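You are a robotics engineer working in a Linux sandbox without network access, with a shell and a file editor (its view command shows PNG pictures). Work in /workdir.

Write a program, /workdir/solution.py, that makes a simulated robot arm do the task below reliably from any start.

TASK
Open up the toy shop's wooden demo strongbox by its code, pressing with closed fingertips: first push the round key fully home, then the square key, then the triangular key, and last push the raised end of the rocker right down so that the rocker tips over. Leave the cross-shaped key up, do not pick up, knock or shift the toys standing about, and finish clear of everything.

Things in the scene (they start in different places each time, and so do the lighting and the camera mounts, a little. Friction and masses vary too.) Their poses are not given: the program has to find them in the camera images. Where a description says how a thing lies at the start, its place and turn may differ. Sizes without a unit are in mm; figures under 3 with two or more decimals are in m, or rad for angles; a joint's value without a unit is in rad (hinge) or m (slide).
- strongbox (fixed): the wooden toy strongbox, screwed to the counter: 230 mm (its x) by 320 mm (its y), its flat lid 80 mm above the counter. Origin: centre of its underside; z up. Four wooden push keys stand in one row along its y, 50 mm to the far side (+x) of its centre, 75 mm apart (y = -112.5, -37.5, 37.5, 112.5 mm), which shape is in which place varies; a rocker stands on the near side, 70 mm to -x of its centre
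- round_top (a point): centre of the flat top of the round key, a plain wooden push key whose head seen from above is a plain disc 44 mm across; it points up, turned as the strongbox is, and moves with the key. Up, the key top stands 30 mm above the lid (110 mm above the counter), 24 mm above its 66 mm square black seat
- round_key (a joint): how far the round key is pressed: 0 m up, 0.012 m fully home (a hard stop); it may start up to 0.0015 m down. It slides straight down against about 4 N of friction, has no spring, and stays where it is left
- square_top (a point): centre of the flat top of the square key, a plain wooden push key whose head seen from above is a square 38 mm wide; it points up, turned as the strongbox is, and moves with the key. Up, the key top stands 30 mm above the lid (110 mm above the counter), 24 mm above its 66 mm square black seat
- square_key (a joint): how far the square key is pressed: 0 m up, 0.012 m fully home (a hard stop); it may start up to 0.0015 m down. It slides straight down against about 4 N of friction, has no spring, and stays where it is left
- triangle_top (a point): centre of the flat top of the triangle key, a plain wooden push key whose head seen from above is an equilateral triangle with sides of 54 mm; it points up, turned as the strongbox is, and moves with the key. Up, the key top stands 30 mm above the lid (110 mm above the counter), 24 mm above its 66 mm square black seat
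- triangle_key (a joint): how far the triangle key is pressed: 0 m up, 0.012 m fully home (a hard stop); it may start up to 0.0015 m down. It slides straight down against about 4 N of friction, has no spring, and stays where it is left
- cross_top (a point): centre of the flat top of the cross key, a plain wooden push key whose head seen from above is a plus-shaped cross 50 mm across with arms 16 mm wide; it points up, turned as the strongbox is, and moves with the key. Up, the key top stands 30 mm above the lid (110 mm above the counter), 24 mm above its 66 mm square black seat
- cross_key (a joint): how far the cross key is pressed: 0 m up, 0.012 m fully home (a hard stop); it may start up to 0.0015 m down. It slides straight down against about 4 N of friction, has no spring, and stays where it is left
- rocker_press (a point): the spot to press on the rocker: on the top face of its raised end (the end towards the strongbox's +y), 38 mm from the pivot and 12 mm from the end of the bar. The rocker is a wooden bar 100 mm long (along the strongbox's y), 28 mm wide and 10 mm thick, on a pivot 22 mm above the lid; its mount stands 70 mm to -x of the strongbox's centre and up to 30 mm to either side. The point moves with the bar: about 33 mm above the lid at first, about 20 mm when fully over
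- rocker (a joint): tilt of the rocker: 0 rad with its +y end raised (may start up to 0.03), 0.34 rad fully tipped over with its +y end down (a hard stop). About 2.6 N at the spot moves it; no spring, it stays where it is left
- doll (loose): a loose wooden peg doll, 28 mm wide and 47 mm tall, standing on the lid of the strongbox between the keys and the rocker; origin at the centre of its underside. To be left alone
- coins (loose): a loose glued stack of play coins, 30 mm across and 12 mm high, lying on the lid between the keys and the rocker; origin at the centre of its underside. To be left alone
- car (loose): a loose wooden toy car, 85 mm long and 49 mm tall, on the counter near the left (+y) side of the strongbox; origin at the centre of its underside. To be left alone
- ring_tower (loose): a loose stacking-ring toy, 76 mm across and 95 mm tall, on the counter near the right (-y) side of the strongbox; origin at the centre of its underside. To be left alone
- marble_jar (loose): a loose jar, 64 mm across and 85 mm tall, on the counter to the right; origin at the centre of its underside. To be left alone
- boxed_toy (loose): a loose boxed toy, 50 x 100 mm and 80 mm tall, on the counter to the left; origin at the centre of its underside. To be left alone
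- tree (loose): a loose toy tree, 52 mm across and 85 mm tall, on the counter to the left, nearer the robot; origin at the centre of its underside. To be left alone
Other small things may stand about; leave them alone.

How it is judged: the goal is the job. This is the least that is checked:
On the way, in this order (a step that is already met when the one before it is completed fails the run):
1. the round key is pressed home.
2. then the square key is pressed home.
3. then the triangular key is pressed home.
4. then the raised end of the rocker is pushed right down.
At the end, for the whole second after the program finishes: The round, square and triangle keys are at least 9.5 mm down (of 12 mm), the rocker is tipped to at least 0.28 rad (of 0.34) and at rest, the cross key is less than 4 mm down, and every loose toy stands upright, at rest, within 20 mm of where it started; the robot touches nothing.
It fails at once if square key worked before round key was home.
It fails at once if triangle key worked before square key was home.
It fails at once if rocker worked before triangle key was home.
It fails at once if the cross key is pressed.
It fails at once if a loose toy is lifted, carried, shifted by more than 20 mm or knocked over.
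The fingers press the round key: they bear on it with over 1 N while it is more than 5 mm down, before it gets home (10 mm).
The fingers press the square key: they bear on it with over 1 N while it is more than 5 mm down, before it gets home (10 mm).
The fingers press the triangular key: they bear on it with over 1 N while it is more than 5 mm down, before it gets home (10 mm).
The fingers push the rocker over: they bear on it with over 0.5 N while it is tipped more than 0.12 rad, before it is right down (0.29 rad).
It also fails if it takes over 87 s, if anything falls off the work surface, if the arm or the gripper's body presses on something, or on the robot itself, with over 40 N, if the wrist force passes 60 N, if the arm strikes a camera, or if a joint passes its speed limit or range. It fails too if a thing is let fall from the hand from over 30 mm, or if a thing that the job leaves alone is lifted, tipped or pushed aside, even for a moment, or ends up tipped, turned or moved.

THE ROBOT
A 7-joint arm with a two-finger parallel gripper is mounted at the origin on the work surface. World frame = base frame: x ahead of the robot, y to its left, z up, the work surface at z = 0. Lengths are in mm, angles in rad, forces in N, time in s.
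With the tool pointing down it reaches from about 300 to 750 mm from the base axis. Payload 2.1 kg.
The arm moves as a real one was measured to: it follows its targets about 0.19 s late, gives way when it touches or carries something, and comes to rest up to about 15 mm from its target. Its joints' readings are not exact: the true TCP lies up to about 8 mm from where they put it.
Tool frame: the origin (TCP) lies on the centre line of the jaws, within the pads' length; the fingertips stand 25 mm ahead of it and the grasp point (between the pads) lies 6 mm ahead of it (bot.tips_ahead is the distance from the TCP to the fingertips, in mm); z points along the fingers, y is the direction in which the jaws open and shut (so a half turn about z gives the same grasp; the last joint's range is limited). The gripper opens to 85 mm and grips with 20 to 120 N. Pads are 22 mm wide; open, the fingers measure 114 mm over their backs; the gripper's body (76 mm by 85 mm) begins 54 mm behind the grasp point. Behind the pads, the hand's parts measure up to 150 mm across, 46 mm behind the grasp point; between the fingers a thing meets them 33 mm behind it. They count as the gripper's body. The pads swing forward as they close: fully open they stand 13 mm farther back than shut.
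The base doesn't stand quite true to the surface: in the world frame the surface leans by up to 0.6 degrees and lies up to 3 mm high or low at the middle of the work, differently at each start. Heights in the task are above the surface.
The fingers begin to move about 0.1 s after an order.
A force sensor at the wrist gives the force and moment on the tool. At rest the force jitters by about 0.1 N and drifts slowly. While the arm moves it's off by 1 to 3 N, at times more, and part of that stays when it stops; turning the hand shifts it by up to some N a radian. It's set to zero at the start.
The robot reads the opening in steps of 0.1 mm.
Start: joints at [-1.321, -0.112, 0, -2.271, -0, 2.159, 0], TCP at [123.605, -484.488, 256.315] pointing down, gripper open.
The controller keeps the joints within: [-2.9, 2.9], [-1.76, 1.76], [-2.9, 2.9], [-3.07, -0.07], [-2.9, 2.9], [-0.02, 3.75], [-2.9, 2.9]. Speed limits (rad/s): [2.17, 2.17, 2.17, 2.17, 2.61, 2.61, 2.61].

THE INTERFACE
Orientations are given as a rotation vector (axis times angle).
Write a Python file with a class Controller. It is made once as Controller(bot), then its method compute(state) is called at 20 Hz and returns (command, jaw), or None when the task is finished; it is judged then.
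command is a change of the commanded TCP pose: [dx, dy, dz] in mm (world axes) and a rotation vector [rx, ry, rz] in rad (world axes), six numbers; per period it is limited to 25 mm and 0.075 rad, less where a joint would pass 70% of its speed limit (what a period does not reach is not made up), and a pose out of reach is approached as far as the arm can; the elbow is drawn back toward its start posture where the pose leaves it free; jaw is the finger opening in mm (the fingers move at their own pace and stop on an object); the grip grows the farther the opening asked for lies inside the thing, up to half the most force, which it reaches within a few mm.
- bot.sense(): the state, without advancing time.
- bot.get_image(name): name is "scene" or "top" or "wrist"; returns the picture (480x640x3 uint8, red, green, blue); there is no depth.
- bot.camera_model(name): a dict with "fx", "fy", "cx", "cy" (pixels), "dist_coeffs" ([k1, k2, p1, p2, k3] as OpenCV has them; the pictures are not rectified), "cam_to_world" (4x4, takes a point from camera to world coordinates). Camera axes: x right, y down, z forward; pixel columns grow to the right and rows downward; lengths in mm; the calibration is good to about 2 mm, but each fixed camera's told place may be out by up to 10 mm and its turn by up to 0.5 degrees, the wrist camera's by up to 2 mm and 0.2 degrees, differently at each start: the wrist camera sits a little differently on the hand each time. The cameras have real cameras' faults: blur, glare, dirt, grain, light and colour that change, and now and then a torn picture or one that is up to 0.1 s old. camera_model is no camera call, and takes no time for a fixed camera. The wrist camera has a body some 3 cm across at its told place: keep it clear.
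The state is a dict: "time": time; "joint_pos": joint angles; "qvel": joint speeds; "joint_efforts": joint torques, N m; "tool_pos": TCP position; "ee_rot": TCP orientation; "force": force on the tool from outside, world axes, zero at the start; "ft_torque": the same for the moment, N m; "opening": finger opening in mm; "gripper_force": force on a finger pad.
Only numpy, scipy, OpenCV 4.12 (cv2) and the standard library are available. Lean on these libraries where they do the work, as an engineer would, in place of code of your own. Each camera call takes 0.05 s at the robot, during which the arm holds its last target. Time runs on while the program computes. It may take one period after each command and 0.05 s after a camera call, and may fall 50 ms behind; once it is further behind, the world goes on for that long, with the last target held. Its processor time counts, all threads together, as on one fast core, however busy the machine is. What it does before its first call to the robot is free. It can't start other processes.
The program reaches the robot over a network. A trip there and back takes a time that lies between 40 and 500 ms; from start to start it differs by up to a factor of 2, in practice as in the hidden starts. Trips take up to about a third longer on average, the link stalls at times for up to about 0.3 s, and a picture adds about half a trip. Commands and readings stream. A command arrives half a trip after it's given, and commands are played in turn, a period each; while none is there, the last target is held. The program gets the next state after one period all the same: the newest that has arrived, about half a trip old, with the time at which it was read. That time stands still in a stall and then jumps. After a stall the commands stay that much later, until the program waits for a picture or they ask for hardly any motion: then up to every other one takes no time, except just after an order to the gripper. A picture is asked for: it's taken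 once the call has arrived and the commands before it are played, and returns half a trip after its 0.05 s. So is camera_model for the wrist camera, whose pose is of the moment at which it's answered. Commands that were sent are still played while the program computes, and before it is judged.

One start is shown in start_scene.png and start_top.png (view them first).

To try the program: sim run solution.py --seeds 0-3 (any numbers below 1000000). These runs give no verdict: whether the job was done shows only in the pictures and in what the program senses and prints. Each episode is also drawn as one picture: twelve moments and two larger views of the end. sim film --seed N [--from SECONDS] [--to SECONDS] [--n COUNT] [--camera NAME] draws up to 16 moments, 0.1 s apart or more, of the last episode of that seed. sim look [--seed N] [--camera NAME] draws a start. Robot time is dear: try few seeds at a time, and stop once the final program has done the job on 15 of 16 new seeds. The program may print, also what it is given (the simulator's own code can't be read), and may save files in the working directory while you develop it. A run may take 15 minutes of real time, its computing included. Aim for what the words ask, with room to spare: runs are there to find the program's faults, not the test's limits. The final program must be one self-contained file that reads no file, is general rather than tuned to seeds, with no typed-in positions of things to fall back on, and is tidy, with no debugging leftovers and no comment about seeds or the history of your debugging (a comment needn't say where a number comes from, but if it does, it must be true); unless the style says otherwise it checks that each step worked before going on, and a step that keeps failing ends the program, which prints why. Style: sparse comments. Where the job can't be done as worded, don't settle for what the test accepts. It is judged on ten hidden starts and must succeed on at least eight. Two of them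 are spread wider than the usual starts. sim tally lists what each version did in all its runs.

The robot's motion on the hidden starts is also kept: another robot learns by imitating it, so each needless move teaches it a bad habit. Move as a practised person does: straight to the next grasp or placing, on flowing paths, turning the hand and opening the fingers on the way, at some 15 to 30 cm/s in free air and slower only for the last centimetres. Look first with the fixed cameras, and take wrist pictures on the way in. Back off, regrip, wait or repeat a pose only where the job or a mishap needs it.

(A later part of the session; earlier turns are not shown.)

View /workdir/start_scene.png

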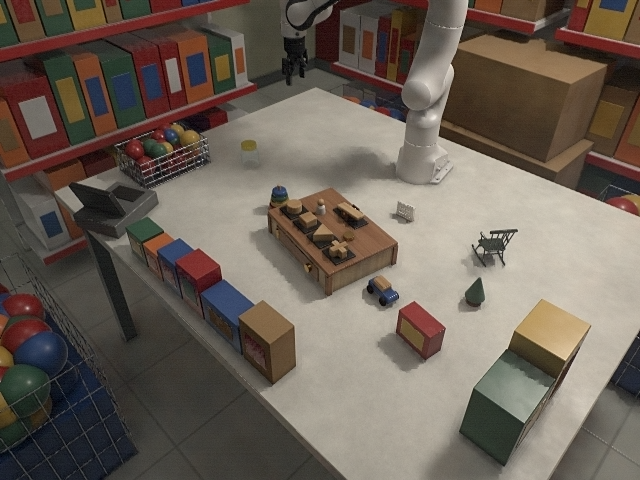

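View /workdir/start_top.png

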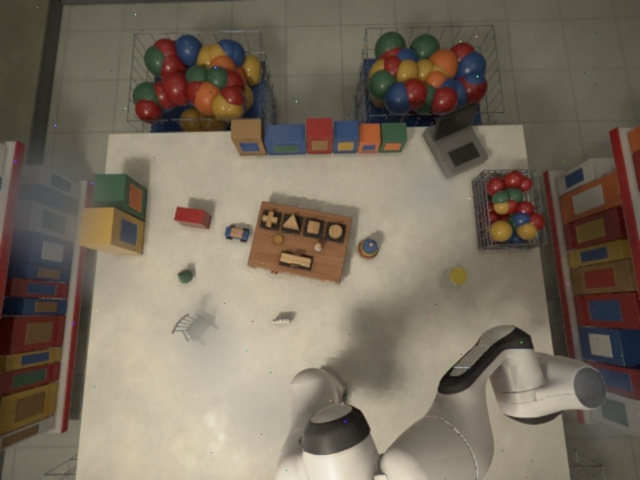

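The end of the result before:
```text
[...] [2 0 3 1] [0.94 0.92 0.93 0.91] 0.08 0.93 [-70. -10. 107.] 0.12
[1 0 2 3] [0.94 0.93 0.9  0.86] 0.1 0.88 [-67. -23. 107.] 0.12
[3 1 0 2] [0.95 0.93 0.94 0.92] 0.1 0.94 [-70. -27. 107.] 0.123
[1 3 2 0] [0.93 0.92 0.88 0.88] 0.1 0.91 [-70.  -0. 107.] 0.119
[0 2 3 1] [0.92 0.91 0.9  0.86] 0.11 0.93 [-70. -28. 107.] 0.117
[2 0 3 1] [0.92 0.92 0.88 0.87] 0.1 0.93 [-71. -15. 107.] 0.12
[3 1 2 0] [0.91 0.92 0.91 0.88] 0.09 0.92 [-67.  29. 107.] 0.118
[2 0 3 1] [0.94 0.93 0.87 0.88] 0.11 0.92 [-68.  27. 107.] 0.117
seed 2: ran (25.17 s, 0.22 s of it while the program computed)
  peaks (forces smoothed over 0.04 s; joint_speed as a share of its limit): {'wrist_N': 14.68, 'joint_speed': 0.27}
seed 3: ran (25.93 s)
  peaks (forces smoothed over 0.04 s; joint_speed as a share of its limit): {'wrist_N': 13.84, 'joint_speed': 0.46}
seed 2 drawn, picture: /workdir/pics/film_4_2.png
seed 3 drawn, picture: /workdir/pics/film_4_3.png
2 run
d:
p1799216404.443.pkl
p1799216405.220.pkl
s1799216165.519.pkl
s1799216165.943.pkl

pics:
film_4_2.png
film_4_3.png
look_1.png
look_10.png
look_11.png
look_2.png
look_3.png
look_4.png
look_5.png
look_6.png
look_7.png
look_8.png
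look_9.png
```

```bash
cd /workdir; cat > t3.py <<'E'
import pickle,glob,cv2,numpy as np
from scipy.spatial.transform import Rotation as Rot
np.set_printoptions(suppress=True,linewidth=200,precision=1)
D=[pickle.load(open(f,'rb')) for f in sorted(glob.glob('d/p*.pkl'))]
cv2.imwrite('o.png',np.vstack([np.hstack([w[0][...,::-1] for w in d['w']]) for d in D]))
for d in D:
    for i,(st,p,r) in enumerate(d['log']):
        if i%3==0: print(i,round(st['time'],2),p,st['tool_pos']-p,np.degrees((Rot.from_rotvec(st['ee_rot'])*Rot.from_rotvec(r).inv()).as_rotvec()),st['force'],round(st['opening'],1))
    print([(w[2]['time'],w[3]['time']) for w in d['w']])
E
python3 t3.py; python3 -c "import matplotlib"
```

View /workdir/o.png

View /workdir/pics/film_4_2.png

```text
0 0.0 [ 123.7 -484.6  256.6] [-0. -0.  0.] [-0. -0. -0.] [0. 0. 0.] 85.4
3 0.75 [ 124.5 -483.8  256.5] [-0.8 -0.7  0.1] [-0.   0.  -0.1] [ 0.1 -0.  -0. ] 85.4
6 0.89 [ 127.6 -480.9  256.2] [-3.9 -3.7  0.5] [-0.  -0.  -0.6] [ 0.  -0.   0.1] 85.4
9 1.07 [ 134.4 -474.6  255.3] [-10.7 -10.    1.3] [-0.  -0.  -1.5] [ 0.1 -0.2 -0. ] 84.0
12 1.19 [ 145.6 -464.2  254. ] [-21.8 -20.4   2.7] [-0.  -0.  -3.1] [-0.1 -0.2  0.1] 67.5
15 1.35 [ 161.5 -449.3  252. ] [-37.  -35.    4.6] [-0.   0.  -5.2] [-0.4 -0.1 -0. ] 43.9
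18 1.5 [ 182.2 -429.9  249.4] [-54.4 -52.6   6.1] [ 0.1  0.1 -7.7] [-0.2 -0.7 -0.2] 20.2
21 1.65 [ 207.6 -406.3  246.3] [-72.  -71.3   6.4] [  0.4   0.3 -10.3] [-0.6 -0.6  0.1] 0.2
24 1.8 [ 236.9 -378.9  242.7] [-89.  -89.2   6.8] [  0.8   0.6 -12.7] [-0.6 -0.7 -0.1] 0.0
27 1.88 [ 269.6 -348.4  238.7] [-114.1 -113.2    9.7] [  0.9   0.7 -16.2] [-0.1 -0.8  0.2] 0.0
30 2.11 [ 304.6 -315.6  234.3] [-119.9 -119.9   11. ] [  0.8   1.3 -16.7] [-0.3 -0.8 -0.7] 0.0
33 2.26 [ 341.1 -281.5  229.8] [-132.4 -131.9   12.9] [  0.6   1.4 -18.3] [-0.3 -0.2  0.1] 0.0
36 2.42 [ 378.  -247.1  225.3] [-140.3 -139.4   14.3] [  0.5   1.4 -19.3] [-1.2  0.2  0.2] 0.0
39 2.52 [ 414.2 -213.3  220.8] [-155.  -153.1   16.3] [  0.5   1.4 -21.3] [-0.2 -0.2  0.3] 0.0
42 2.65 [ 448.5 -181.2  216.6] [-158.4 -155.6   17.1] [  0.3   1.3 -21.8] [-0.1  0.6 -0.4] 0.0
45 2.83 [ 480.2 -151.7  212.7] [-147.  -141.7   17.1] [ -0.1   1.2 -20. ] [-0.5  1.  -1.3] 0.0
48 3.0 [ 508.3 -125.4  209.2] [-138.9 -127.1   18.3] [ -0.8   0.8 -18.3] [0.4 0.3 0.6] 0.0
51 3.09 [ 532.1 -103.2  206.3] [-144.1 -126.8   18.5] [ -1.    0.6 -18.5] [ 0.1  1.4 -0.1] 0.0
54 3.31 [551.3 -85.3 203.9] [-117.4  -94.3   15.9] [ -0.6   0.  -14.5] [0.4 0.2 0.3] 0.0
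57 3.43 [565.6 -71.9 202.2] [-105.9  -81.5   15.4] [ -0.   -0.2 -13. ] [-0.2  1.9  0.1] 0.0
60 3.61 [575.2 -62.9 201. ] [-82.9 -59.9  12.9] [ 0.2 -0.3 -9.7] [-0.1  1.2  0.2] 0.0
63 3.76 [580.7 -57.8 200.3] [-63.4 -43.2   9.9] [ 0.3 -0.4 -7. ] [-0.3  1.8  0.3] 0.0
66 3.92 [582.9 -55.8 200. ] [-43.2 -26.    6.3] [ 0.5 -0.7 -4.4] [0.2 2.  0.4] 0.0
69 4.07 [583.2 -55.5 200. ] [-26.7 -12.    3.3] [ 0.7 -0.9 -2.3] [ 1.   1.6 -0.4] 0.0
72 4.22 [583.2 -55.5 200. ] [-14.9  -3.    0.8] [ 0.9 -1.1 -0.9] [0.1 2.  0. ] 0.0
75 4.37 [583.2 -55.5 200. ] [-7.9  1.8 -0.9] [ 1.  -1.  -0.3] [0.  1.7 0.1] 0.0
78 4.52 [583.2 -55.5 200. ] [-4.4  3.5 -1.7] [ 1.  -1.  -0.1] [-0.1  1.9  0.4] 0.0
81 4.62 [583.2 -55.5 200. ] [-3.5  3.3 -1.9] [ 0.9 -1.  -0.1] [0.1 1.6 0.5] 0.0
84 4.73 [583.2 -55.5 200. ] [-3.1  2.7 -2. ] [ 0.8 -0.9 -0.1] [0.1 1.6 0.6] 0.0
87 4.91 [583.2 -55.5 200. ] [-2.8  1.9 -2.2] [ 0.6 -0.9 -0.1] [0.1 1.5 0.1] 0.0
90 5.08 [583.2 -55.5 200. ] [-2.7  1.4 -2.5] [ 0.4 -0.9 -0.1] [0.1 1.7 0. ] 0.0
93 5.23 [583.2 -55.5 200. ] [-2.6  1.1 -2.6] [ 0.2 -0.8 -0.1] [-0.   1.6  0.1] 0.0
96 5.42 [583.2 -55.5 200. ] [-2.5  0.5 -2.8] [ 0.1 -0.8 -0.1] [-0.4  1.8  0.3] 0.0
99 5.56 [583.2 -55.5 200. ] [-2.4  0.1 -3. ] [-0.1 -0.8 -0.1] [-0.4  1.8  0.3] 0.0
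102 6.68 [583.2 -55.5 198.7] [-2.1 -1.4 -2.2] [-0.7 -0.7 -0.1] [-0.3  1.6  0.2] 0.0
105 6.77 [583.2 -55.5 191.8] [-2.1 -1.5  4.6] [-0.7 -0.7 -0.1] [-0.1  1.6  0.1] 0.0
108 7.01 [583.2 -55.5 179.7] [-2.1 -1.4 16.8] [-0.7 -0.7 -0.1] [-0.1  1.7  0.2] 0.0
111 7.15 [583.2 -55.5 165.9] [-2.1 -1.7 30.5] [-0.7 -0.7 -0.1] [-0.2  1.7  0.3] 0.0
114 7.33 [583.2 -55.5 155.2] [-2.3 -1.9 40.5] [-0.8 -0.6 -0.2] [-0.5  1.7  0.5] 0.0
117 7.47 [583.2 -55.5 150.4] [-3.5 -1.8 40.3] [-0.8 -0.1 -0.1] [-0.2  1.3  0.6] 0.0
120 7.63 [583.2 -55.5 150. ] [-3.4 -1.5 29.6] [-0.6  0.3 -0.1] [-0.1  1.4  0.2] 0.0
123 7.75 [583.2 -55.5 150. ] [-2.4 -1.3 19. ] [-0.5  0.5 -0.1] [ 0.   1.5 -0.5] 0.0
126 7.89 [583.2 -55.5 150. ] [-2.  -1.2  7.1] [-0.4  0.6 -0.1] [-0.3  1.  -0.3] 0.0
129 8.02 [583.2 -55.5 150. ] [-1.7 -1.3  1.1] [-0.4  0.7 -0.1] [ 0.1  1.3 -0.1] 0.0
132 8.22 [583.2 -55.5 150. ] [-1.4 -1.6 -0.6] [-0.5  0.7 -0.1] [-0.2  1.6  0.1] 0.0
135 8.38 [583.2 -55.5 150. ] [-1.3 -1.7 -0.6] [-0.6  0.7 -0.1] [-0.3  1.6  0.1] 0.0
138 8.53 [583.2 -55.5 150. ] [-1.3 -1.9 -0.7] [-0.7  0.7 -0.1] [0.1 1.6 0.1] 0.0
141 8.67 [583.2 -55.5 150. ] [-1.3 -2.1 -0.8] [-0.8  0.7 -0.1] [-0.   1.5  0.2] 0.0
144 8.81 [583.2 -55.5 149.6] [-1.3 -2.4 -0.5] [-0.9  0.7 -0.1] [0.1 1.2 0.1] 0.0
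147 8.97 [583.2 -55.5 148.6] [-1.3 -2.4  0.4] [-0.9  0.7 -0.1] [ 0.   1.4 -0. ] 0.0
150 9.12 [583.2 -55.5 146.8] [-1.3 -2.4  2.2] [-0.9  0.7 -0.2] [0.1 1.5 0.2] 0.0
153 9.22 [583.2 -55.5 144.1] [-1.3 -2.4  4.9] [-0.9  0.7 -0.2] [ 0.2  1.3 -0.2] 0.0
156 9.35 [583.2 -55.5 140.5] [-1.3 -2.4  8.4] [-0.9  0.7 -0.3] [0.1 1.4 0. ] 0.0
159 9.57 [583.2 -55.5 136.4] [-1.1 -2.4 12.5] [-1.   0.7 -0.3] [-0.1  1.2  0.1] 0.0
162 9.62 [583.2 -55.5 131.7] [-1.1 -2.4 17.2] [-1.   0.7 -0.3] [-0.1  1.3  0.1] 0.0
165 9.88 [583.2 -55.5 126.9] [-1.  -2.3 19.7] [-1.   0.6 -0.4] [-0.2  1.5 -0.1] 0.0
168 10.03 [583.2 -55.5 122.2] [-1.2 -2.2 21.1] [-1.   0.6 -0.4] [-0.3  1.8  0.3] 0.0
171 10.15 [583.2 -55.5 117.8] [-1.2 -2.2 22.4] [-1.   0.6 -0.4] [-0.1  1.4 -0.2] 0.0
174 10.31 [583.2 -55.5 114. ] [-1.2 -2.2 21.7] [-0.9  0.6 -0.4] [-0.3  1.7  2.8] 0.0
177 10.44 [583.2 -55.5 111. ] [-1.1 -2.2 23.4] [-0.9  0.6 -0.4] [-1.2  1.5  3.8] 0.0
180 10.6 [583.2 -55.5 108.9] [-1.2 -2.1 23.9] [-0.9  0.5 -0.4] [-1.4  1.5  4. ] 0.0
183 10.77 [583.2 -55.5 107.6] [-1.2 -2.1 20.9] [-0.9  0.4 -0.4] [-1.   1.6  4. ] 0.0
186 10.93 [583.2 -55.5 107.1] [-1.1 -2.  16.9] [-0.9  0.4 -0.4] [-3.6  2.  14.7] 0.0
189 11.06 [583.2 -55.5 107. ] [-1.1 -2.  17. ] [-0.9  0.4 -0.4] [-4.3  1.5  9.5] -0.0
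192 11.18 [583.2 -55.5 107. ] [-1.1 -2.  17. ] [-0.9  0.4 -0.4] [-4.2  1.5 10.3] -0.0
195 11.29 [583.2 -55.5 107. ] [-1.1 -2.  17. ] [-0.9  0.4 -0.4] [-4.2  1.6 11. ] -0.0
198 11.49 [583.2 -55.5 107. ] [-1.1 -2.  17. ] [-0.9  0.4 -0.4] [-4.3  1.6 11.4] -0.0
201 11.63 [583.2 -55.5 107. ] [-1.1 -2.  16.9] [-0.9  0.4 -0.4] [-4.3  1.6 11.8] -0.0
204 11.82 [583.2 -55.5 107. ] [-1.1 -2.  16.9] [-0.9  0.4 -0.4] [-4.3  1.5 12.3] -0.0
207 11.97 [583.2 -55.5 107. ] [-1.2 -2.  16.9] [-0.9  0.4 -0.4] [-4.1  1.5 12.6] -0.0
210 12.1 [583.2 -55.5 107.1] [-1.2 -2.  16.8] [-0.9  0.4 -0.4] [-4.2  1.5 12.7] -0.0
213 13.21 [583.2 -55.5 110.1] [-1.2 -2.  13.8] [-0.9  0.4 -0.4] [-4.4  1.5 13.4] -0.0
216 13.42 [583.2 -55.5 119.5] [-1.2 -2.   4.4] [-0.9  0.4 -0.4] [-4.5  1.5 13.4] -0.0
219 13.53 [583.2 -55.5 133.5] [-1.2 -2.  -9.6] [-0.9  0.4 -0.4] [-4.4  1.5 13.3] -0.0
222 13.72 [583.2 -55.5 147.5] [ -1.2  -2.  -23.6] [-0.9  0.4 -0.4] [-4.3  1.5 12.5] -0.0
225 13.88 [583.2 -55.5 156.9] [ -1.1  -2.1 -32.8] [-0.9  0.4 -0.4] [-3.8  1.4  8.7] -0.0
228 14.02 [583.2 -55.5 159.9] [ -1.   -2.1 -35.6] [-0.9  0.4 -0.4] [-2.8  1.2  2.5] -0.0
231 14.12 [583.3 -55.1 160. ] [ -0.7  -2.6 -34.8] [-0.9  0.3 -0.4] [ 0.   1.4 -0.7] 0.0
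234 14.25 [584.1 -50.7 160. ] [  0.3  -7.3 -29.4] [-1.  -0.1 -0.4] [-0.1  1.5 -0.7] 0.0
237 14.44 [586.2 -40.  160. ] [ -0.3 -18.3 -14.8] [-1.  -0.5 -0.4] [-0.   1.3  0.5] 0.0
240 14.62 [589.2 -24.4 160. ] [ -3.4 -33.8  -6.5] [-1.1 -0.6 -0.4] [-0.1  1.8  0.5] 0.0
243 14.69 [592.5  -7.4 160. ] [ -6.7 -50.7  -5.8] [-1.1 -0.7 -0.4] [0.1 1.6 0.1] 0.0
246 14.93 [595.2   7.  160. ] [ -9.3 -60.9  -5.8] [-1.  -0.6 -0.1] [-0.6  1.2 -0.1] 0.0
249 15.07 [596.9  15.6 160. ] [-10.2 -60.4  -5.8] [-0.9 -0.6  0.7] [-0.3  1.4  0. ] 0.0
252 15.22 [597.4  18.1 160. ] [ -9.5 -51.5  -5.4] [-0.9 -0.7  1. ] [-0.   1.5 -0.6] 0.0
255 15.28 [597.4  18.2 160. ] [ -8.8 -44.7  -4.8] [-0.9 -0.7  1.1] [-0.4  1.5  0.3] 0.0
258 15.53 [597.4  18.2 160. ] [ -5.8 -17.4  -1.7] [-0.7 -0.9  1.2] [-0.5  1.4 -0.2] 0.0
261 15.68 [597.4  18.2 160. ] [-4.5 -6.6 -0.8] [-0.6 -0.9  1.2] [0.2 2.3 0. ] 0.0
264 15.82 [597.4  18.2 160. ] [-3.7 -3.2 -0.9] [-0.6 -0.9  1.2] [-0.3  2.  -0. ] 0.0
267 15.97 [597.4  18.2 160. ] [-3.3 -3.1 -1.4] [-0.6 -0.9  1.1] [-0.2  1.4  0.1] 0.0
270 16.08 [597.4  18.2 160. ] [-3.2 -3.1 -1.6] [-0.6 -0.9  1.1] [-0.5  1.7  0.3] 0.0
273 16.18 [597.4  18.2 160. ] [-3.1 -3.1 -1.6] [-0.6 -0.9  1.1] [-0.4  1.8  0.2] 0.0
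276 17.34 [597.4  18.2 159.1] [-3.1 -3.4 -0.7] [-0.6 -0.9  1.1] [-0.3  1.5  0.2] 0.0
279 17.51 [597.4  18.2 154.5] [-3.1 -3.4  4. ] [-0.6 -0.9  1.1] [-0.3  1.5  0.1] 0.0
282 17.67 [597.4  18.2 145.4] [-3.1 -3.4 13.1] [-0.6 -0.9  1.1] [-0.3  1.4 -0. ] 0.0
285 17.76 [597.4  18.2 133.5] [-3.1 -3.4 25. ] [-0.6 -0.9  1.1] [-0.2  1.6  0.1] 0.0
288 17.86 [597.4  18.2 121.6] [-3.2 -3.5 36.7] [-0.6 -0.9  1.1] [-0.4  1.5  0.3] 0.0
291 18.12 [597.4  18.2 112.5] [-4.8 -3.5 40.3] [-0.7 -0.3  1.1] [0.1 1.8 0.4] 0.0
294 18.2 [597.4  18.2 107.9] [-6.  -3.5 41. ] [-0.7  0.   1.1] [-0.   1.4  0.7] 0.0
297 18.37 [597.4  18.2 107. ] [-6.1 -3.4 30.8] [-0.7  0.4  1.1] [-0.2  1.6  0.6] 0.0
300 18.57 [597.4  18.2 107. ] [-5.8 -3.3 19.4] [-0.6  0.6  1.2] [-2.2  2.   3.7] 0.0
303 18.71 [597.4  18.2 107. ] [-5.6 -3.2 17.5] [-0.6  0.6  1.2] [-6.8  1.3 10.8] -0.0
306 18.82 [597.4  18.2 107. ] [-5.6 -3.2 17.5] [-0.6  0.6  1.2] [-6.8  1.4 12.1] -0.0
309 18.97 [597.4  18.2 107. ] [-5.6 -3.2 17.5] [-0.7  0.6  1.2] [-6.8  1.6 12. ] -0.0
312 19.17 [597.4  18.2 107. ] [-5.6 -3.2 17.5] [-0.7  0.6  1.2] [-7.   1.5 12.4] -0.0
315 19.32 [597.4  18.2 107. ] [-5.6 -3.2 17.5] [-0.7  0.6  1.2] [-6.9  1.6 12.6] -0.0
318 19.46 [597.4  18.2 107.1] [-5.6 -3.2 17.4] [-0.7  0.6  1.2] [-6.9  1.6 12.6] -0.0
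321 19.6 [597.4  18.2 111.8] [-5.6 -3.2 12.7] [-0.7  0.6  1.1] [-7.   1.6 12.7] -0.0
324 19.76 [597.4  18.2 126.5] [-5.6 -3.2 -2. ] [-0.7  0.6  1.1] [-7.   1.5 12.9] -0.0
327 19.91 [597.4  18.2 148.5] [ -5.6  -3.2 -24. ] [-0.7  0.6  1.1] [-7.   1.5 12.8] -0.0
330 20.06 [597.4  18.2 170.5] [ -5.6  -3.2 -46. ] [-0.7  0.6  1.1] [-7.   1.6 13. ] -0.0
333 20.2 [597.4  18.2 185.2] [ -5.5  -3.2 -60.5] [-0.7  0.6  1.1] [-6.3  1.6  8.3] -0.0
336 20.37 [597.4  18.2 189.9] [ -4.1  -3.3 -63.8] [-0.7  0.4  1.1] [-0.8  1.5 -1.3] 0.0
339 20.52 [596.8  18.4 190. ] [  1.5  -3.7 -53.2] [-0.7 -0.2  1. ] [-0.6  1.5 -1.6] 0.0
342 20.65 [590.   20.7 189.7] [ 10.8  -6.3 -34.5] [-0.8 -0.4  1. ] [0.1 2.4 0.1] 0.0
345 20.82 [573.3  26.3 189. ] [ 28.  -11.8 -12.8] [-0.8 -0.7  0.9] [-0.4  1.7  0.9] 0.0
348 20.94 [549.   34.6 187.9] [ 51.7 -19.9  -3.9] [-0.8 -0.8  0.9] [-0.5  1.5  0.6] 0.0
351 21.09 [522.5  43.6 186.7] [ 77.7 -28.8  -1.4] [-0.8 -0.8  0.9] [-0.   1.9 -0.4] 0.0
354 21.23 [500.2  51.2 185.8] [ 99.2 -35.3  -0.9] [-0.8 -0.7  1. ] [-0.1  1.7  0.3] 0.0
357 21.39 [486.8  55.7 185.2] [102.6 -35.4  -3.5] [-0.8  0.1  1.2] [ 0.9  1.2 -0.4] 0.0
360 21.55 [482.8  57.1 185. ] [ 85.3 -28.8  -5.4] [-0.9  1.   1.2] [ 0.7  1.3 -0.6] 0.0
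363 21.72 [482.7  57.1 185. ] [ 57.7 -18.1  -5.9] [-0.9  1.3  1.2] [-0.9  1.1  0.7] 0.0
366 21.88 [482.7  57.1 185. ] [32.5 -9.4 -5.6] [-1.   1.3  1.3] [0.1 0.8 0.5] 0.0
369 21.96 [482.7  57.1 185. ] [21.8 -6.5 -5.3] [-1.   1.3  1.3] [-0.6  1.2  0. ] 0.0
372 22.06 [482.7  57.1 185. ] [12.3 -4.7 -4.9] [-1.   1.2  1.3] [-0.   1.5 -0.1] 0.0
375 22.32 [482.7  57.1 185. ] [ 4.  -4.6 -3.6] [-1.   0.9  1.2] [-0.1  1.6  0.3] 0.0
378 22.46 [482.7  57.1 185. ] [ 3.8 -4.7 -3.8] [-1.   0.9  1.2] [-0.   1.4  0.1] 0.0
381 22.57 [482.7  57.1 185. ] [ 3.8 -4.6 -3.8] [-1.   0.9  1.2] [-0.   1.5 -0.1] 0.0
[(6.25, 6.5833), (12.7333, 13.125), (16.7917, 17.2667), (23.2167, 23.625)]
0 0.0 [ 123.7 -484.5  256.6] [-0. -0.  0.] [-0. -0. -0.] [0. 0. 0.] 85.4
3 0.61 [ 124.5 -483.7  256.5] [-0.8 -0.9  0.1] [-0.   0.  -0.2] [-0.  -0.   0.1] 85.4
6 0.77 [ 127.6 -480.2  256.2] [-3.9 -4.3  0.5] [-0.   0.  -0.9] [ 0. -0.  0.] 85.4
9 0.92 [ 134.4 -472.7  255.3] [-10.6 -11.8   1.3] [-0.  -0.  -2.4] [-0.1  0.1 -0. ] 85.4
12 1.07 [ 145.4 -460.4  254. ] [-21.7 -24.1   2.7] [-0.  -0.  -4.9] [-0.   0.1 -0.1] 68.6
15 1.19 [ 161.3 -442.8  252. ] [-37.2 -41.7   4.7] [-0.   0.  -8.4] [-0.1 -0.1 -0.1] 50.3
18 1.32 [ 181.9 -419.9  249.4] [-57.  -64.4   7.2] [ -0.   0. -13.] [-0.3 -0.  -0. ] 29.6
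21 1.48 [ 207.  -391.9  246.3] [-79.8 -90.9   9.3] [  0.1   0.1 -18.4] [-0.3 -0.5 -0.4] 4.6
24 1.65 [ 236.2 -359.4  242.7] [-101.  -117.6    9.6] [  0.4   0.3 -23.7] [-1.  -0.5 -0.3] 0.0
27 1.73 [ 268.6 -323.3  238.7] [-127.3 -148.4   11.9] [  0.6   0.5 -29.9] [ 0.2 -1.2  0.3] 0.0
30 1.93 [ 303.5 -284.6  234.3] [-143.  -168.1   13.3] [  0.8   1.  -33.6] [-0.4 -1.1 -0.6] 0.0
33 2.12 [ 339.8 -244.2  229.8] [-152.5 -180.3   15.1] [  0.6   1.6 -35.8] [-1.4 -0.9  0.2] 0.0
36 2.26 [ 376.4 -203.5  225.3] [-164.  -194.1   17. ] [  0.4   1.7 -38.6] [ 0.2 -0.4 -0.6] 0.0
39 2.42 [ 412.3 -163.5  220.8] [-167.5 -198.4   17.9] [  0.2   1.7 -39.8] [-1.2 -0.8  1.2] 0.0
42 2.57 [ 446.4 -125.5  216.6] [-168.4 -198.3   18.6] [  0.    1.7 -40.1] [-1.7 -0.4 -0.4] 0.0
45 2.7 [477.9 -90.5 212.7] [-169.1 -197.1   19.2] [ -0.2   1.5 -40.3] [-0.4  0.2 -1.4] 0.0
48 2.87 [505.8 -59.5 209.2] [-158.9 -181.3   19.4] [ -0.7   1.2 -37.5] [-0.7 -0.4 -1. ] 0.0
51 3.0 [529.5 -33.2 206.3] [-154.9 -169.7   20.3] [ -1.2   0.7 -35.6] [-1.6  0.  -0.8] 0.0
54 3.12 [548.5 -12.  203.9] [-151.2 -158.1   19.5] [ -1.5   0.2 -33.7] [-2.7  0.5 -0.5] 0.0
57 3.32 [562.7   3.9 202.2] [-124.3 -120.7   17.4] [ -0.9  -0.3 -27. ] [-0.9 -0.7 -0.1] 0.0
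60 3.47 [572.3  14.5 201. ] [-104.3  -96.2   16. ] [ -0.3  -0.4 -22.4] [-1.7  0.2 -0.4] 0.0
63 3.61 [577.7  20.5 200.3] [-84.4 -74.2  13.7] [ -0.1  -0.4 -17.7] [-1.9  0.3 -0.3] 0.0
66 3.76 [579.9  22.9 200. ] [-62.5 -51.5  10.3] [  0.   -0.5 -12.9] [-1.5  0.2 -0.3] 0.0
69 3.87 [580.2  23.3 200. ] [-47.5 -36.4   7.6] [ 0.2 -0.6 -9.8] [-1.8  0.3 -0.6] 0.0
72 4.06 [580.2  23.3 200. ] [-25.9 -14.3   3.2] [ 0.6 -0.9 -5.4] [-1.5 -0.6  0.3] 0.0
75 4.2 [580.2  23.3 200. ] [-15.   -4.2   0.7] [ 0.8 -1.  -3.4] [-1.   0.1 -0.4] 0.0
78 4.37 [580.2  23.3 200. ] [-7.6  1.8 -1.1] [ 0.9 -0.9 -2. ] [-2.  -0.7 -0.2] 0.0
81 4.49 [580.2  23.3 200. ] [-4.8  3.3 -1.8] [ 0.9 -0.9 -1.5] [-2.1 -0.3 -0. ] 0.0
84 4.63 [580.2  23.3 200. ] [-3.4  3.  -2.1] [ 0.8 -0.9 -1.2] [-2.3 -0.2 -0.1] 0.0
87 4.78 [580.2  23.3 200. ] [-3.   2.2 -2.2] [ 0.6 -0.9 -1.1] [-2.2 -0.4 -0.3] 0.0
90 4.95 [580.2  23.3 200. ] [-2.7  1.6 -2.4] [ 0.4 -0.9 -1. ] [-2.5 -0.2 -0.2] 0.0
93 5.04 [580.2  23.3 200. ] [-2.6  1.3 -2.6] [ 0.3 -0.9 -1. ] [-2.2 -0.2 -0.5] 0.0
96 5.18 [580.2  23.3 200. ] [-2.4  0.9 -2.8] [ 0.2 -0.8 -0.9] [-2.1 -0.2 -0.5] 0.0
99 5.4 [580.2  23.3 200. ] [-2.2  0.2 -3. ] [-0.  -0.8 -0.9] [-2.  -0.2 -0.4] 0.0
102 6.71 [580.2  23.3 198.7] [-1.6 -1.7 -2.3] [-0.7 -0.8 -0.6] [-1.8 -0.  -0.3] 0.0
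105 6.85 [580.2  23.3 191.8] [-1.6 -1.7  4.5] [-0.7 -0.8 -0.6] [-1.9  0.  -0.2] 0.0
108 6.97 [580.2  23.3 179.7] [-1.6 -1.7 16.7] [-0.7 -0.8 -0.6] [-1.8  0.  -0.3] 0.0
111 7.2 [580.2  23.3 165.9] [-1.6 -1.8 30.5] [-0.7 -0.8 -0.6] [-1.8  0.1 -0.2] 0.0
114 7.32 [580.2  23.3 155.2] [-1.6 -2.  41.1] [-0.7 -0.8 -0.6] [-2.  -0.  -0.3] 0.0
117 7.49 [580.2  23.3 150.4] [-1.8 -2.3 44.9] [-0.8 -0.7 -0.6] [-1.9 -0.4  0. ] 0.0
120 7.62 [580.2  23.3 150. ] [-2.8 -2.3 41.2] [-0.9 -0.3 -0.6] [-2.  -0.4  0.1] 0.0
123 7.78 [580.2  23.3 150. ] [-3.  -1.9 30.4] [-0.8  0.2 -0.6] [-2.3 -0.9 -0.3] 0.0
126 7.95 [580.2  23.3 150. ] [-1.8 -1.5 14.4] [-0.6  0.4 -0.6] [-2.  -0.3 -0.1] 0.0
129 8.08 [580.2  23.3 150. ] [-1.5 -1.4  4.6] [-0.5  0.5 -0.6] [-1.8 -0.4 -0.6] 0.0
132 8.23 [580.2  23.3 150. ] [-1.2 -1.5 -0.2] [-0.6  0.6 -0.6] [-2.  -0.5 -0.9] 0.0
135 8.38 [580.2  23.3 150. ] [-1.  -1.7 -0.5] [-0.7  0.6 -0.6] [-2.  -0.7 -0.2] 0.0
138 8.54 [580.2  23.3 150. ] [-0.9 -1.8 -0.6] [-0.8  0.6 -0.5] [-2.  -0.6 -0.4] 0.0
141 8.7 [580.2  23.3 150. ] [-0.9 -2.1 -0.7] [-0.9  0.6 -0.5] [-2.  -0.4 -0.5] 0.0
144 8.85 [580.2  23.3 149.6] [-0.8 -2.4 -0.4] [-1.   0.6 -0.5] [-2.  -0.3 -0.4] 0.0
147 8.97 [580.2  23.3 148.6] [-0.8 -2.5  0.5] [-1.   0.6 -0.4] [-1.9 -0.3 -0.5] 0.0
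150 9.15 [580.2  23.3 146.8] [-0.8 -2.5  2.2] [-1.   0.6 -0.4] [-2.  -0.3 -0.5] 0.0
153 9.25 [580.2  23.3 144.1] [-0.8 -2.5  4.9] [-1.   0.6 -0.4] [-2.1 -0.2 -0.4] 0.0
156 9.4 [580.2  23.3 140.5] [-0.8 -2.5  8.4] [-1.   0.6 -0.4] [-2.1 -0.3 -0.4] 0.0
159 9.56 [580.2  23.3 136.4] [-0.8 -2.5 12.6] [-1.   0.6 -0.4] [-2.1 -0.4 -0.3] 0.0
162 9.72 [580.2  23.3 131.7] [-0.6 -2.6 17.2] [-1.   0.5 -0.4] [-2.  -0.3 -0.3] 0.0
165 9.87 [580.2  23.3 126.9] [-0.5 -2.5 21.4] [-1.   0.5 -0.4] [-2.1 -0.2 -0.2] 0.0
168 9.99 [580.2  23.3 122.2] [-0.6 -2.5 24.3] [-1.   0.5 -0.4] [-2.1 -0.3 -0.3] 0.0
171 10.18 [580.2  23.3 117.8] [-0.7 -2.5 23.9] [-1.   0.5 -0.4] [-2.  -0.5 -0.2] 0.0
174 10.28 [580.2  23.3 114. ] [-0.8 -2.5 24.8] [-1.   0.5 -0.4] [-2.  -1.  -0.1] 0.0
177 10.37 [580.2  23.3 111. ] [-0.8 -2.4 25.2] [-1.   0.5 -0.4] [-2.5 -0.3 -0.5] 0.0
180 10.62 [580.2  23.3 108.9] [-0.8 -2.4 23.6] [-1.   0.4 -0.4] [-3.5 -0.5  3.5] -0.0
183 10.75 [580.2  23.3 107.6] [-0.8 -2.4 23.1] [-1.   0.3 -0.4] [-3.  -0.5  3.4] -0.0
186 10.93 [580.2  23.3 107.1] [-0.8 -2.4 18.8] [-1.   0.3 -0.4] [-3.1 -0.5  4.1] -0.0
189 11.08 [580.2  23.3 107. ] [-0.7 -2.3 16.4] [-0.9  0.3 -0.4] [-6.  -0.8  9.5] -0.0
192 11.24 [580.2  23.3 107. ] [-0.7 -2.4 16.4] [-1.   0.3 -0.4] [-5.9 -0.7  9.9] -0.0
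195 11.31 [580.2  23.3 107. ] [-0.7 -2.4 16.3] [-1.   0.3 -0.4] [-5.9 -0.7 10. ] -0.0
198 11.43 [580.2  23.3 107. ] [-0.7 -2.4 16.3] [-1.   0.3 -0.4] [-6.  -0.7 10.4] -0.0
201 11.66 [580.2  23.3 107. ] [-0.7 -2.4 16.3] [-1.   0.3 -0.4] [-6.1 -0.7 11.1] -0.0
204 11.81 [580.2  23.3 107. ] [-0.7 -2.4 16.3] [-1.   0.3 -0.4] [-6.2 -0.7 11.4] -0.0
207 11.97 [580.2  23.3 107. ] [-0.7 -2.4 16.3] [-1.   0.3 -0.4] [-6.1 -0.7 11.7] -0.0
210 12.12 [580.2  23.3 107.1] [-0.8 -2.4 16.2] [-1.   0.3 -0.4] [-6.1 -0.7 12.1] -0.0
213 13.37 [580.2  23.3 110.1] [-0.8 -2.4 13.2] [-0.9  0.3 -0.4] [-6.4 -0.7 12.7] -0.0
216 13.51 [580.2  23.3 119.5] [-0.8 -2.4  3.8] [-0.9  0.3 -0.4] [-6.3 -0.7 12.7] -0.0
219 13.66 [580.2  23.3 133.5] [ -0.8  -2.4 -10.2] [-0.9  0.3 -0.4] [-6.3 -0.6 12.7] -0.0
222 13.85 [580.2  23.3 147.5] [ -0.8  -2.4 -24.3] [-0.9  0.3 -0.4] [-6.3 -0.8 12.5] -0.0
225 13.98 [580.2  23.3 156.9] [ -0.7  -2.4 -33.6] [-0.9  0.3 -0.4] [-6.  -0.6 10.5] -0.0
228 14.13 [580.2  23.3 159.9] [ -0.7  -2.4 -36.4] [-0.9  0.3 -0.4] [-5.1 -0.5  5.2] -0.0
231 14.32 [580.6  22.6 160. ] [ -0.6  -1.7 -35.3] [-0.9  0.1 -0.4] [-2.1 -0.4 -1.1] 0.0
234 14.44 [584.7  14.7 160. ] [ -2.7   6.2 -29.7] [-0.9 -0.3 -0.4] [-2.  -0.4 -1.2] 0.0
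237 14.62 [594.8  -4.6 160. ] [-11.3  25.4 -15.4] [-0.9 -0.6 -0.4] [-1.9 -0.6 -0.4] 0.0
240 14.75 [609.5 -32.8 160. ] [-26.1  53.7  -8.5] [-0.9 -0.8 -0.4] [-2.2  0.  -0.1] 0.0
243 14.9 [625.5 -63.6 160. ] [-42.4  84.5  -6. ] [-0.9 -0.8 -0.4] [-2.2 -0.5 -0.3] 0.0
246 14.93 [639.  -89.4 160. ] [-55.9 110.2  -5.9] [-0.9 -0.8 -0.4] [-2.1 -0.4 -0.6] 0.0
249 15.18 [ 647.1 -105.   160. ] [-62.6 116.8  -4.4] [-1.1 -0.8 -0.3] [-2.   0.6 -0.1] 0.0
252 15.26 [ 649.5 -109.6  160. ] [-62.2 112.8  -2.1] [-1.2 -0.9 -0.3] [-2.8  0.6 -0.5] 0.0
255 15.41 [ 649.6 -109.7  160. ] [-54.   91.9   1.2] [-1.2 -1.  -0.4] [-1.3 -1.  -0.2] 0.0
258 15.65 [ 649.6 -109.7  160. ] [-39.9  61.9   1.7] [-1.3 -0.9 -0.4] [-1.4  0.8  0.1] 0.0
261 15.77 [ 649.6 -109.7  160. ] [-29.5  39.9   2.4] [-1.3 -0.9 -0.5] [-1.9 -0.4 -0.9] 0.0
264 15.88 [ 649.6 -109.7  160. ] [-20.4  20.    2.3] [-1.3 -0.9 -0.6] [-1.7 -1.2 -0.3] 0.0
267 16.07 [ 649.6 -109.7  160. ] [-9.2 -0.5  0.1] [-1.3 -0.7 -0.6] [-2.2 -1.4 -1.2] 0.0
270 16.28 [ 649.6 -109.7  160. ] [-4.4 -2.8 -2. ] [-1.3 -0.6 -0.6] [-1.9 -0.4 -0. ] 0.0
273 16.43 [ 649.6 -109.7  160. ] [-3.8 -2.6 -1.9] [-1.3 -0.6 -0.5] [-2.4 -0.4 -0. ] 0.0
276 17.82 [ 649.6 -109.7  159.1] [-3.3 -1.  -0.7] [-1.2 -0.6 -0.4] [-2.1 -0.2 -0.4] 0.0
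279 17.98 [ 649.6 -109.7  154.5] [-3.3 -1.   3.9] [-1.2 -0.6 -0.4] [-2.1 -0.2 -0.2] 0.0
282 18.16 [ 649.6 -109.7  145.4] [-3.3 -1.  13. ] [-1.2 -0.6 -0.4] [-2.2 -0.3 -0.1] 0.0
285 18.32 [ 649.6 -109.7  133.5] [-3.3 -1.  24.9] [-1.2 -0.6 -0.4] [-2.  -0.3 -0.2] 0.0
288 18.48 [ 649.6 -109.7  121.6] [-3.4 -0.8 36.5] [-1.2 -0.6 -0.4] [-1.9 -0.3 -0.2] 0.0
291 18.6 [ 649.6 -109.7  112.5] [-3.8 -0.5 43.7] [-1.2 -0.4 -0.4] [-1.8 -0.2  0. ] 0.0
294 18.73 [ 649.6 -109.7  107.9] [-5.1 -0.1 43.6] [-1.1 -0.  -0.4] [-1.8 -0.1 -0.2] 0.0
297 18.91 [ 649.6 -109.7  107. ] [-6.6  0.1 32.8] [-1.   0.6 -0.4] [-1.6 -0.3  0.1] 0.0
300 19.07 [ 649.6 -109.7  107. ] [-6.2  0.1 22.8] [-1.   0.7 -0.3] [-3.3 -0.3  3.7] -0.0
303 19.2 [ 649.6 -109.7  107. ] [-6.1  0.1 16.9] [-0.9  0.8 -0.3] [-5.8  0.1 11.9] -0.0
306 19.35 [ 649.6 -109.7  107. ] [-6.   0.1 16.9] [-0.9  0.8 -0.3] [-7.9  0.3  9.9] -0.0
309 19.47 [ 649.6 -109.7  107. ] [-6.   0.1 16.9] [-0.9  0.8 -0.3] [-7.9  0.4 10.9] -0.0
312 19.62 [ 649.6 -109.7  107. ] [-6.   0.1 16.9] [-0.9  0.8 -0.4] [-8.   0.3 11. ] -0.0
315 19.81 [ 649.6 -109.7  107. ] [-6.   0.  16.9] [-0.8  0.8 -0.4] [-7.9  0.3 11. ] -0.0
318 19.98 [ 649.6 -109.7  107.1] [-6.   0.1 16.8] [-0.8  0.8 -0.4] [-7.9  0.4 11.1] -0.0
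321 20.1 [ 649.6 -109.7  111.8] [-6.   0.  12.1] [-0.8  0.8 -0.4] [-7.9  0.3 11. ] -0.0
324 20.27 [ 649.6 -109.7  126.5] [-6.   0.  -2.7] [-0.8  0.8 -0.4] [-8.2  0.2 11.2] -0.0
327 20.39 [ 649.6 -109.7  148.5] [ -6.    0.  -24.7] [-0.8  0.8 -0.4] [-8.1  0.2 11.3] -0.0
330 20.5 [ 649.6 -109.7  170.5] [ -6.    0.  -46.6] [-0.8  0.8 -0.4] [-8.2  0.3 11.3] -0.0
333 20.6 [ 649.6 -109.7  185.2] [ -6.    0.  -61.4] [-0.8  0.8 -0.4] [-8.2  0.2 11.4] -0.0
336 20.87 [ 649.6 -109.7  189.9] [ -5.8   0.  -65.6] [-0.7  0.7 -0.4] [-3.7 -0.2  1.3] -0.0
339 21.03 [ 648.7 -109.3  190. ] [ -0.1  -0.7 -58.8] [-0.8  0.  -0.4] [-1.9 -0.3 -1.4] 0.0
342 21.16 [ 638.5 -105.3  189.7] [ 13.2  -5.1 -43.7] [-0.9 -0.3 -0.4] [-1.4 -0.5 -0.9] 0.0
345 21.33 [613.7 -95.4 189. ] [ 39.5 -15.2 -17.5] [-0.9 -0.6 -0.4] [-1.9 -0.1 -0.6] 0.0
348 21.48 [577.4 -80.9 187.9] [ 75.3 -29.5  -3.7] [-0.9 -0.7 -0.4] [-1.8 -0.1  0.2] 0.0
351 21.62 [537.9 -65.1 186.7] [114.4 -45.   -0.5] [-0.9 -0.7 -0.4] [-2.  -0.5 -0.7] 0.0
354 21.79 [504.7 -51.9 185.8] [147.2 -57.8   0.2] [-0.8 -0.6 -0.4] [-1.3 -0.6  0.1] 0.0
357 21.93 [484.7 -43.9 185.2] [160.2 -62.7  -2.1] [-0.6 -0.  -0.2] [-1.  -0.9  0.1] 0.0
360 22.08 [478.8 -41.5 185. ] [146.2 -56.6  -5.3] [-0.3  0.8  0.2] [-0.6 -0.7 -0.9] 0.0
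363 22.17 [478.7 -41.5 185. ] [130.4 -49.9  -6.3] [-0.1  1.   0.5] [-1.1 -1.3 -1.2] 0.0
366 22.34 [478.7 -41.5 185. ] [ 88.4 -31.9  -6.6] [0.1 1.3 0.8] [-3.   0.6  0.2] 0.0
369 22.48 [478.7 -41.5 185. ] [ 53.2 -17.   -6. ] [0.1 1.5 0.9] [-3.3 -0.2  0.9] 0.0
372 22.63 [478.7 -41.5 185. ] [23.9 -6.5 -5.1] [-0.   1.4  1. ] [-2.6  0.1  0.2] 0.0
375 22.78 [478.7 -41.5 185. ] [ 8.1 -3.  -3.8] [-0.1  1.2  1. ] [-2.3  0.1 -0.4] 0.0
378 22.93 [478.7 -41.5 185. ] [ 3.4 -2.6 -3.1] [-0.2  1.   1. ] [-1.9 -0.2  0.1] 0.0
381 23.07 [478.7 -41.5 185. ] [ 2.8 -2.6 -3.2] [-0.2  1.   1. ] [-1.4 -0.3 -0.3] 0.0
[(6.2167, 6.6), (12.85, 13.2833), (17.325, 17.7667), (23.8917, 24.425)]
Traceback (most recent call last):
  File "<string>", line 1, in <module>
    import matplotlib
ModuleNotFoundError: No module named 'matplotlib'
```

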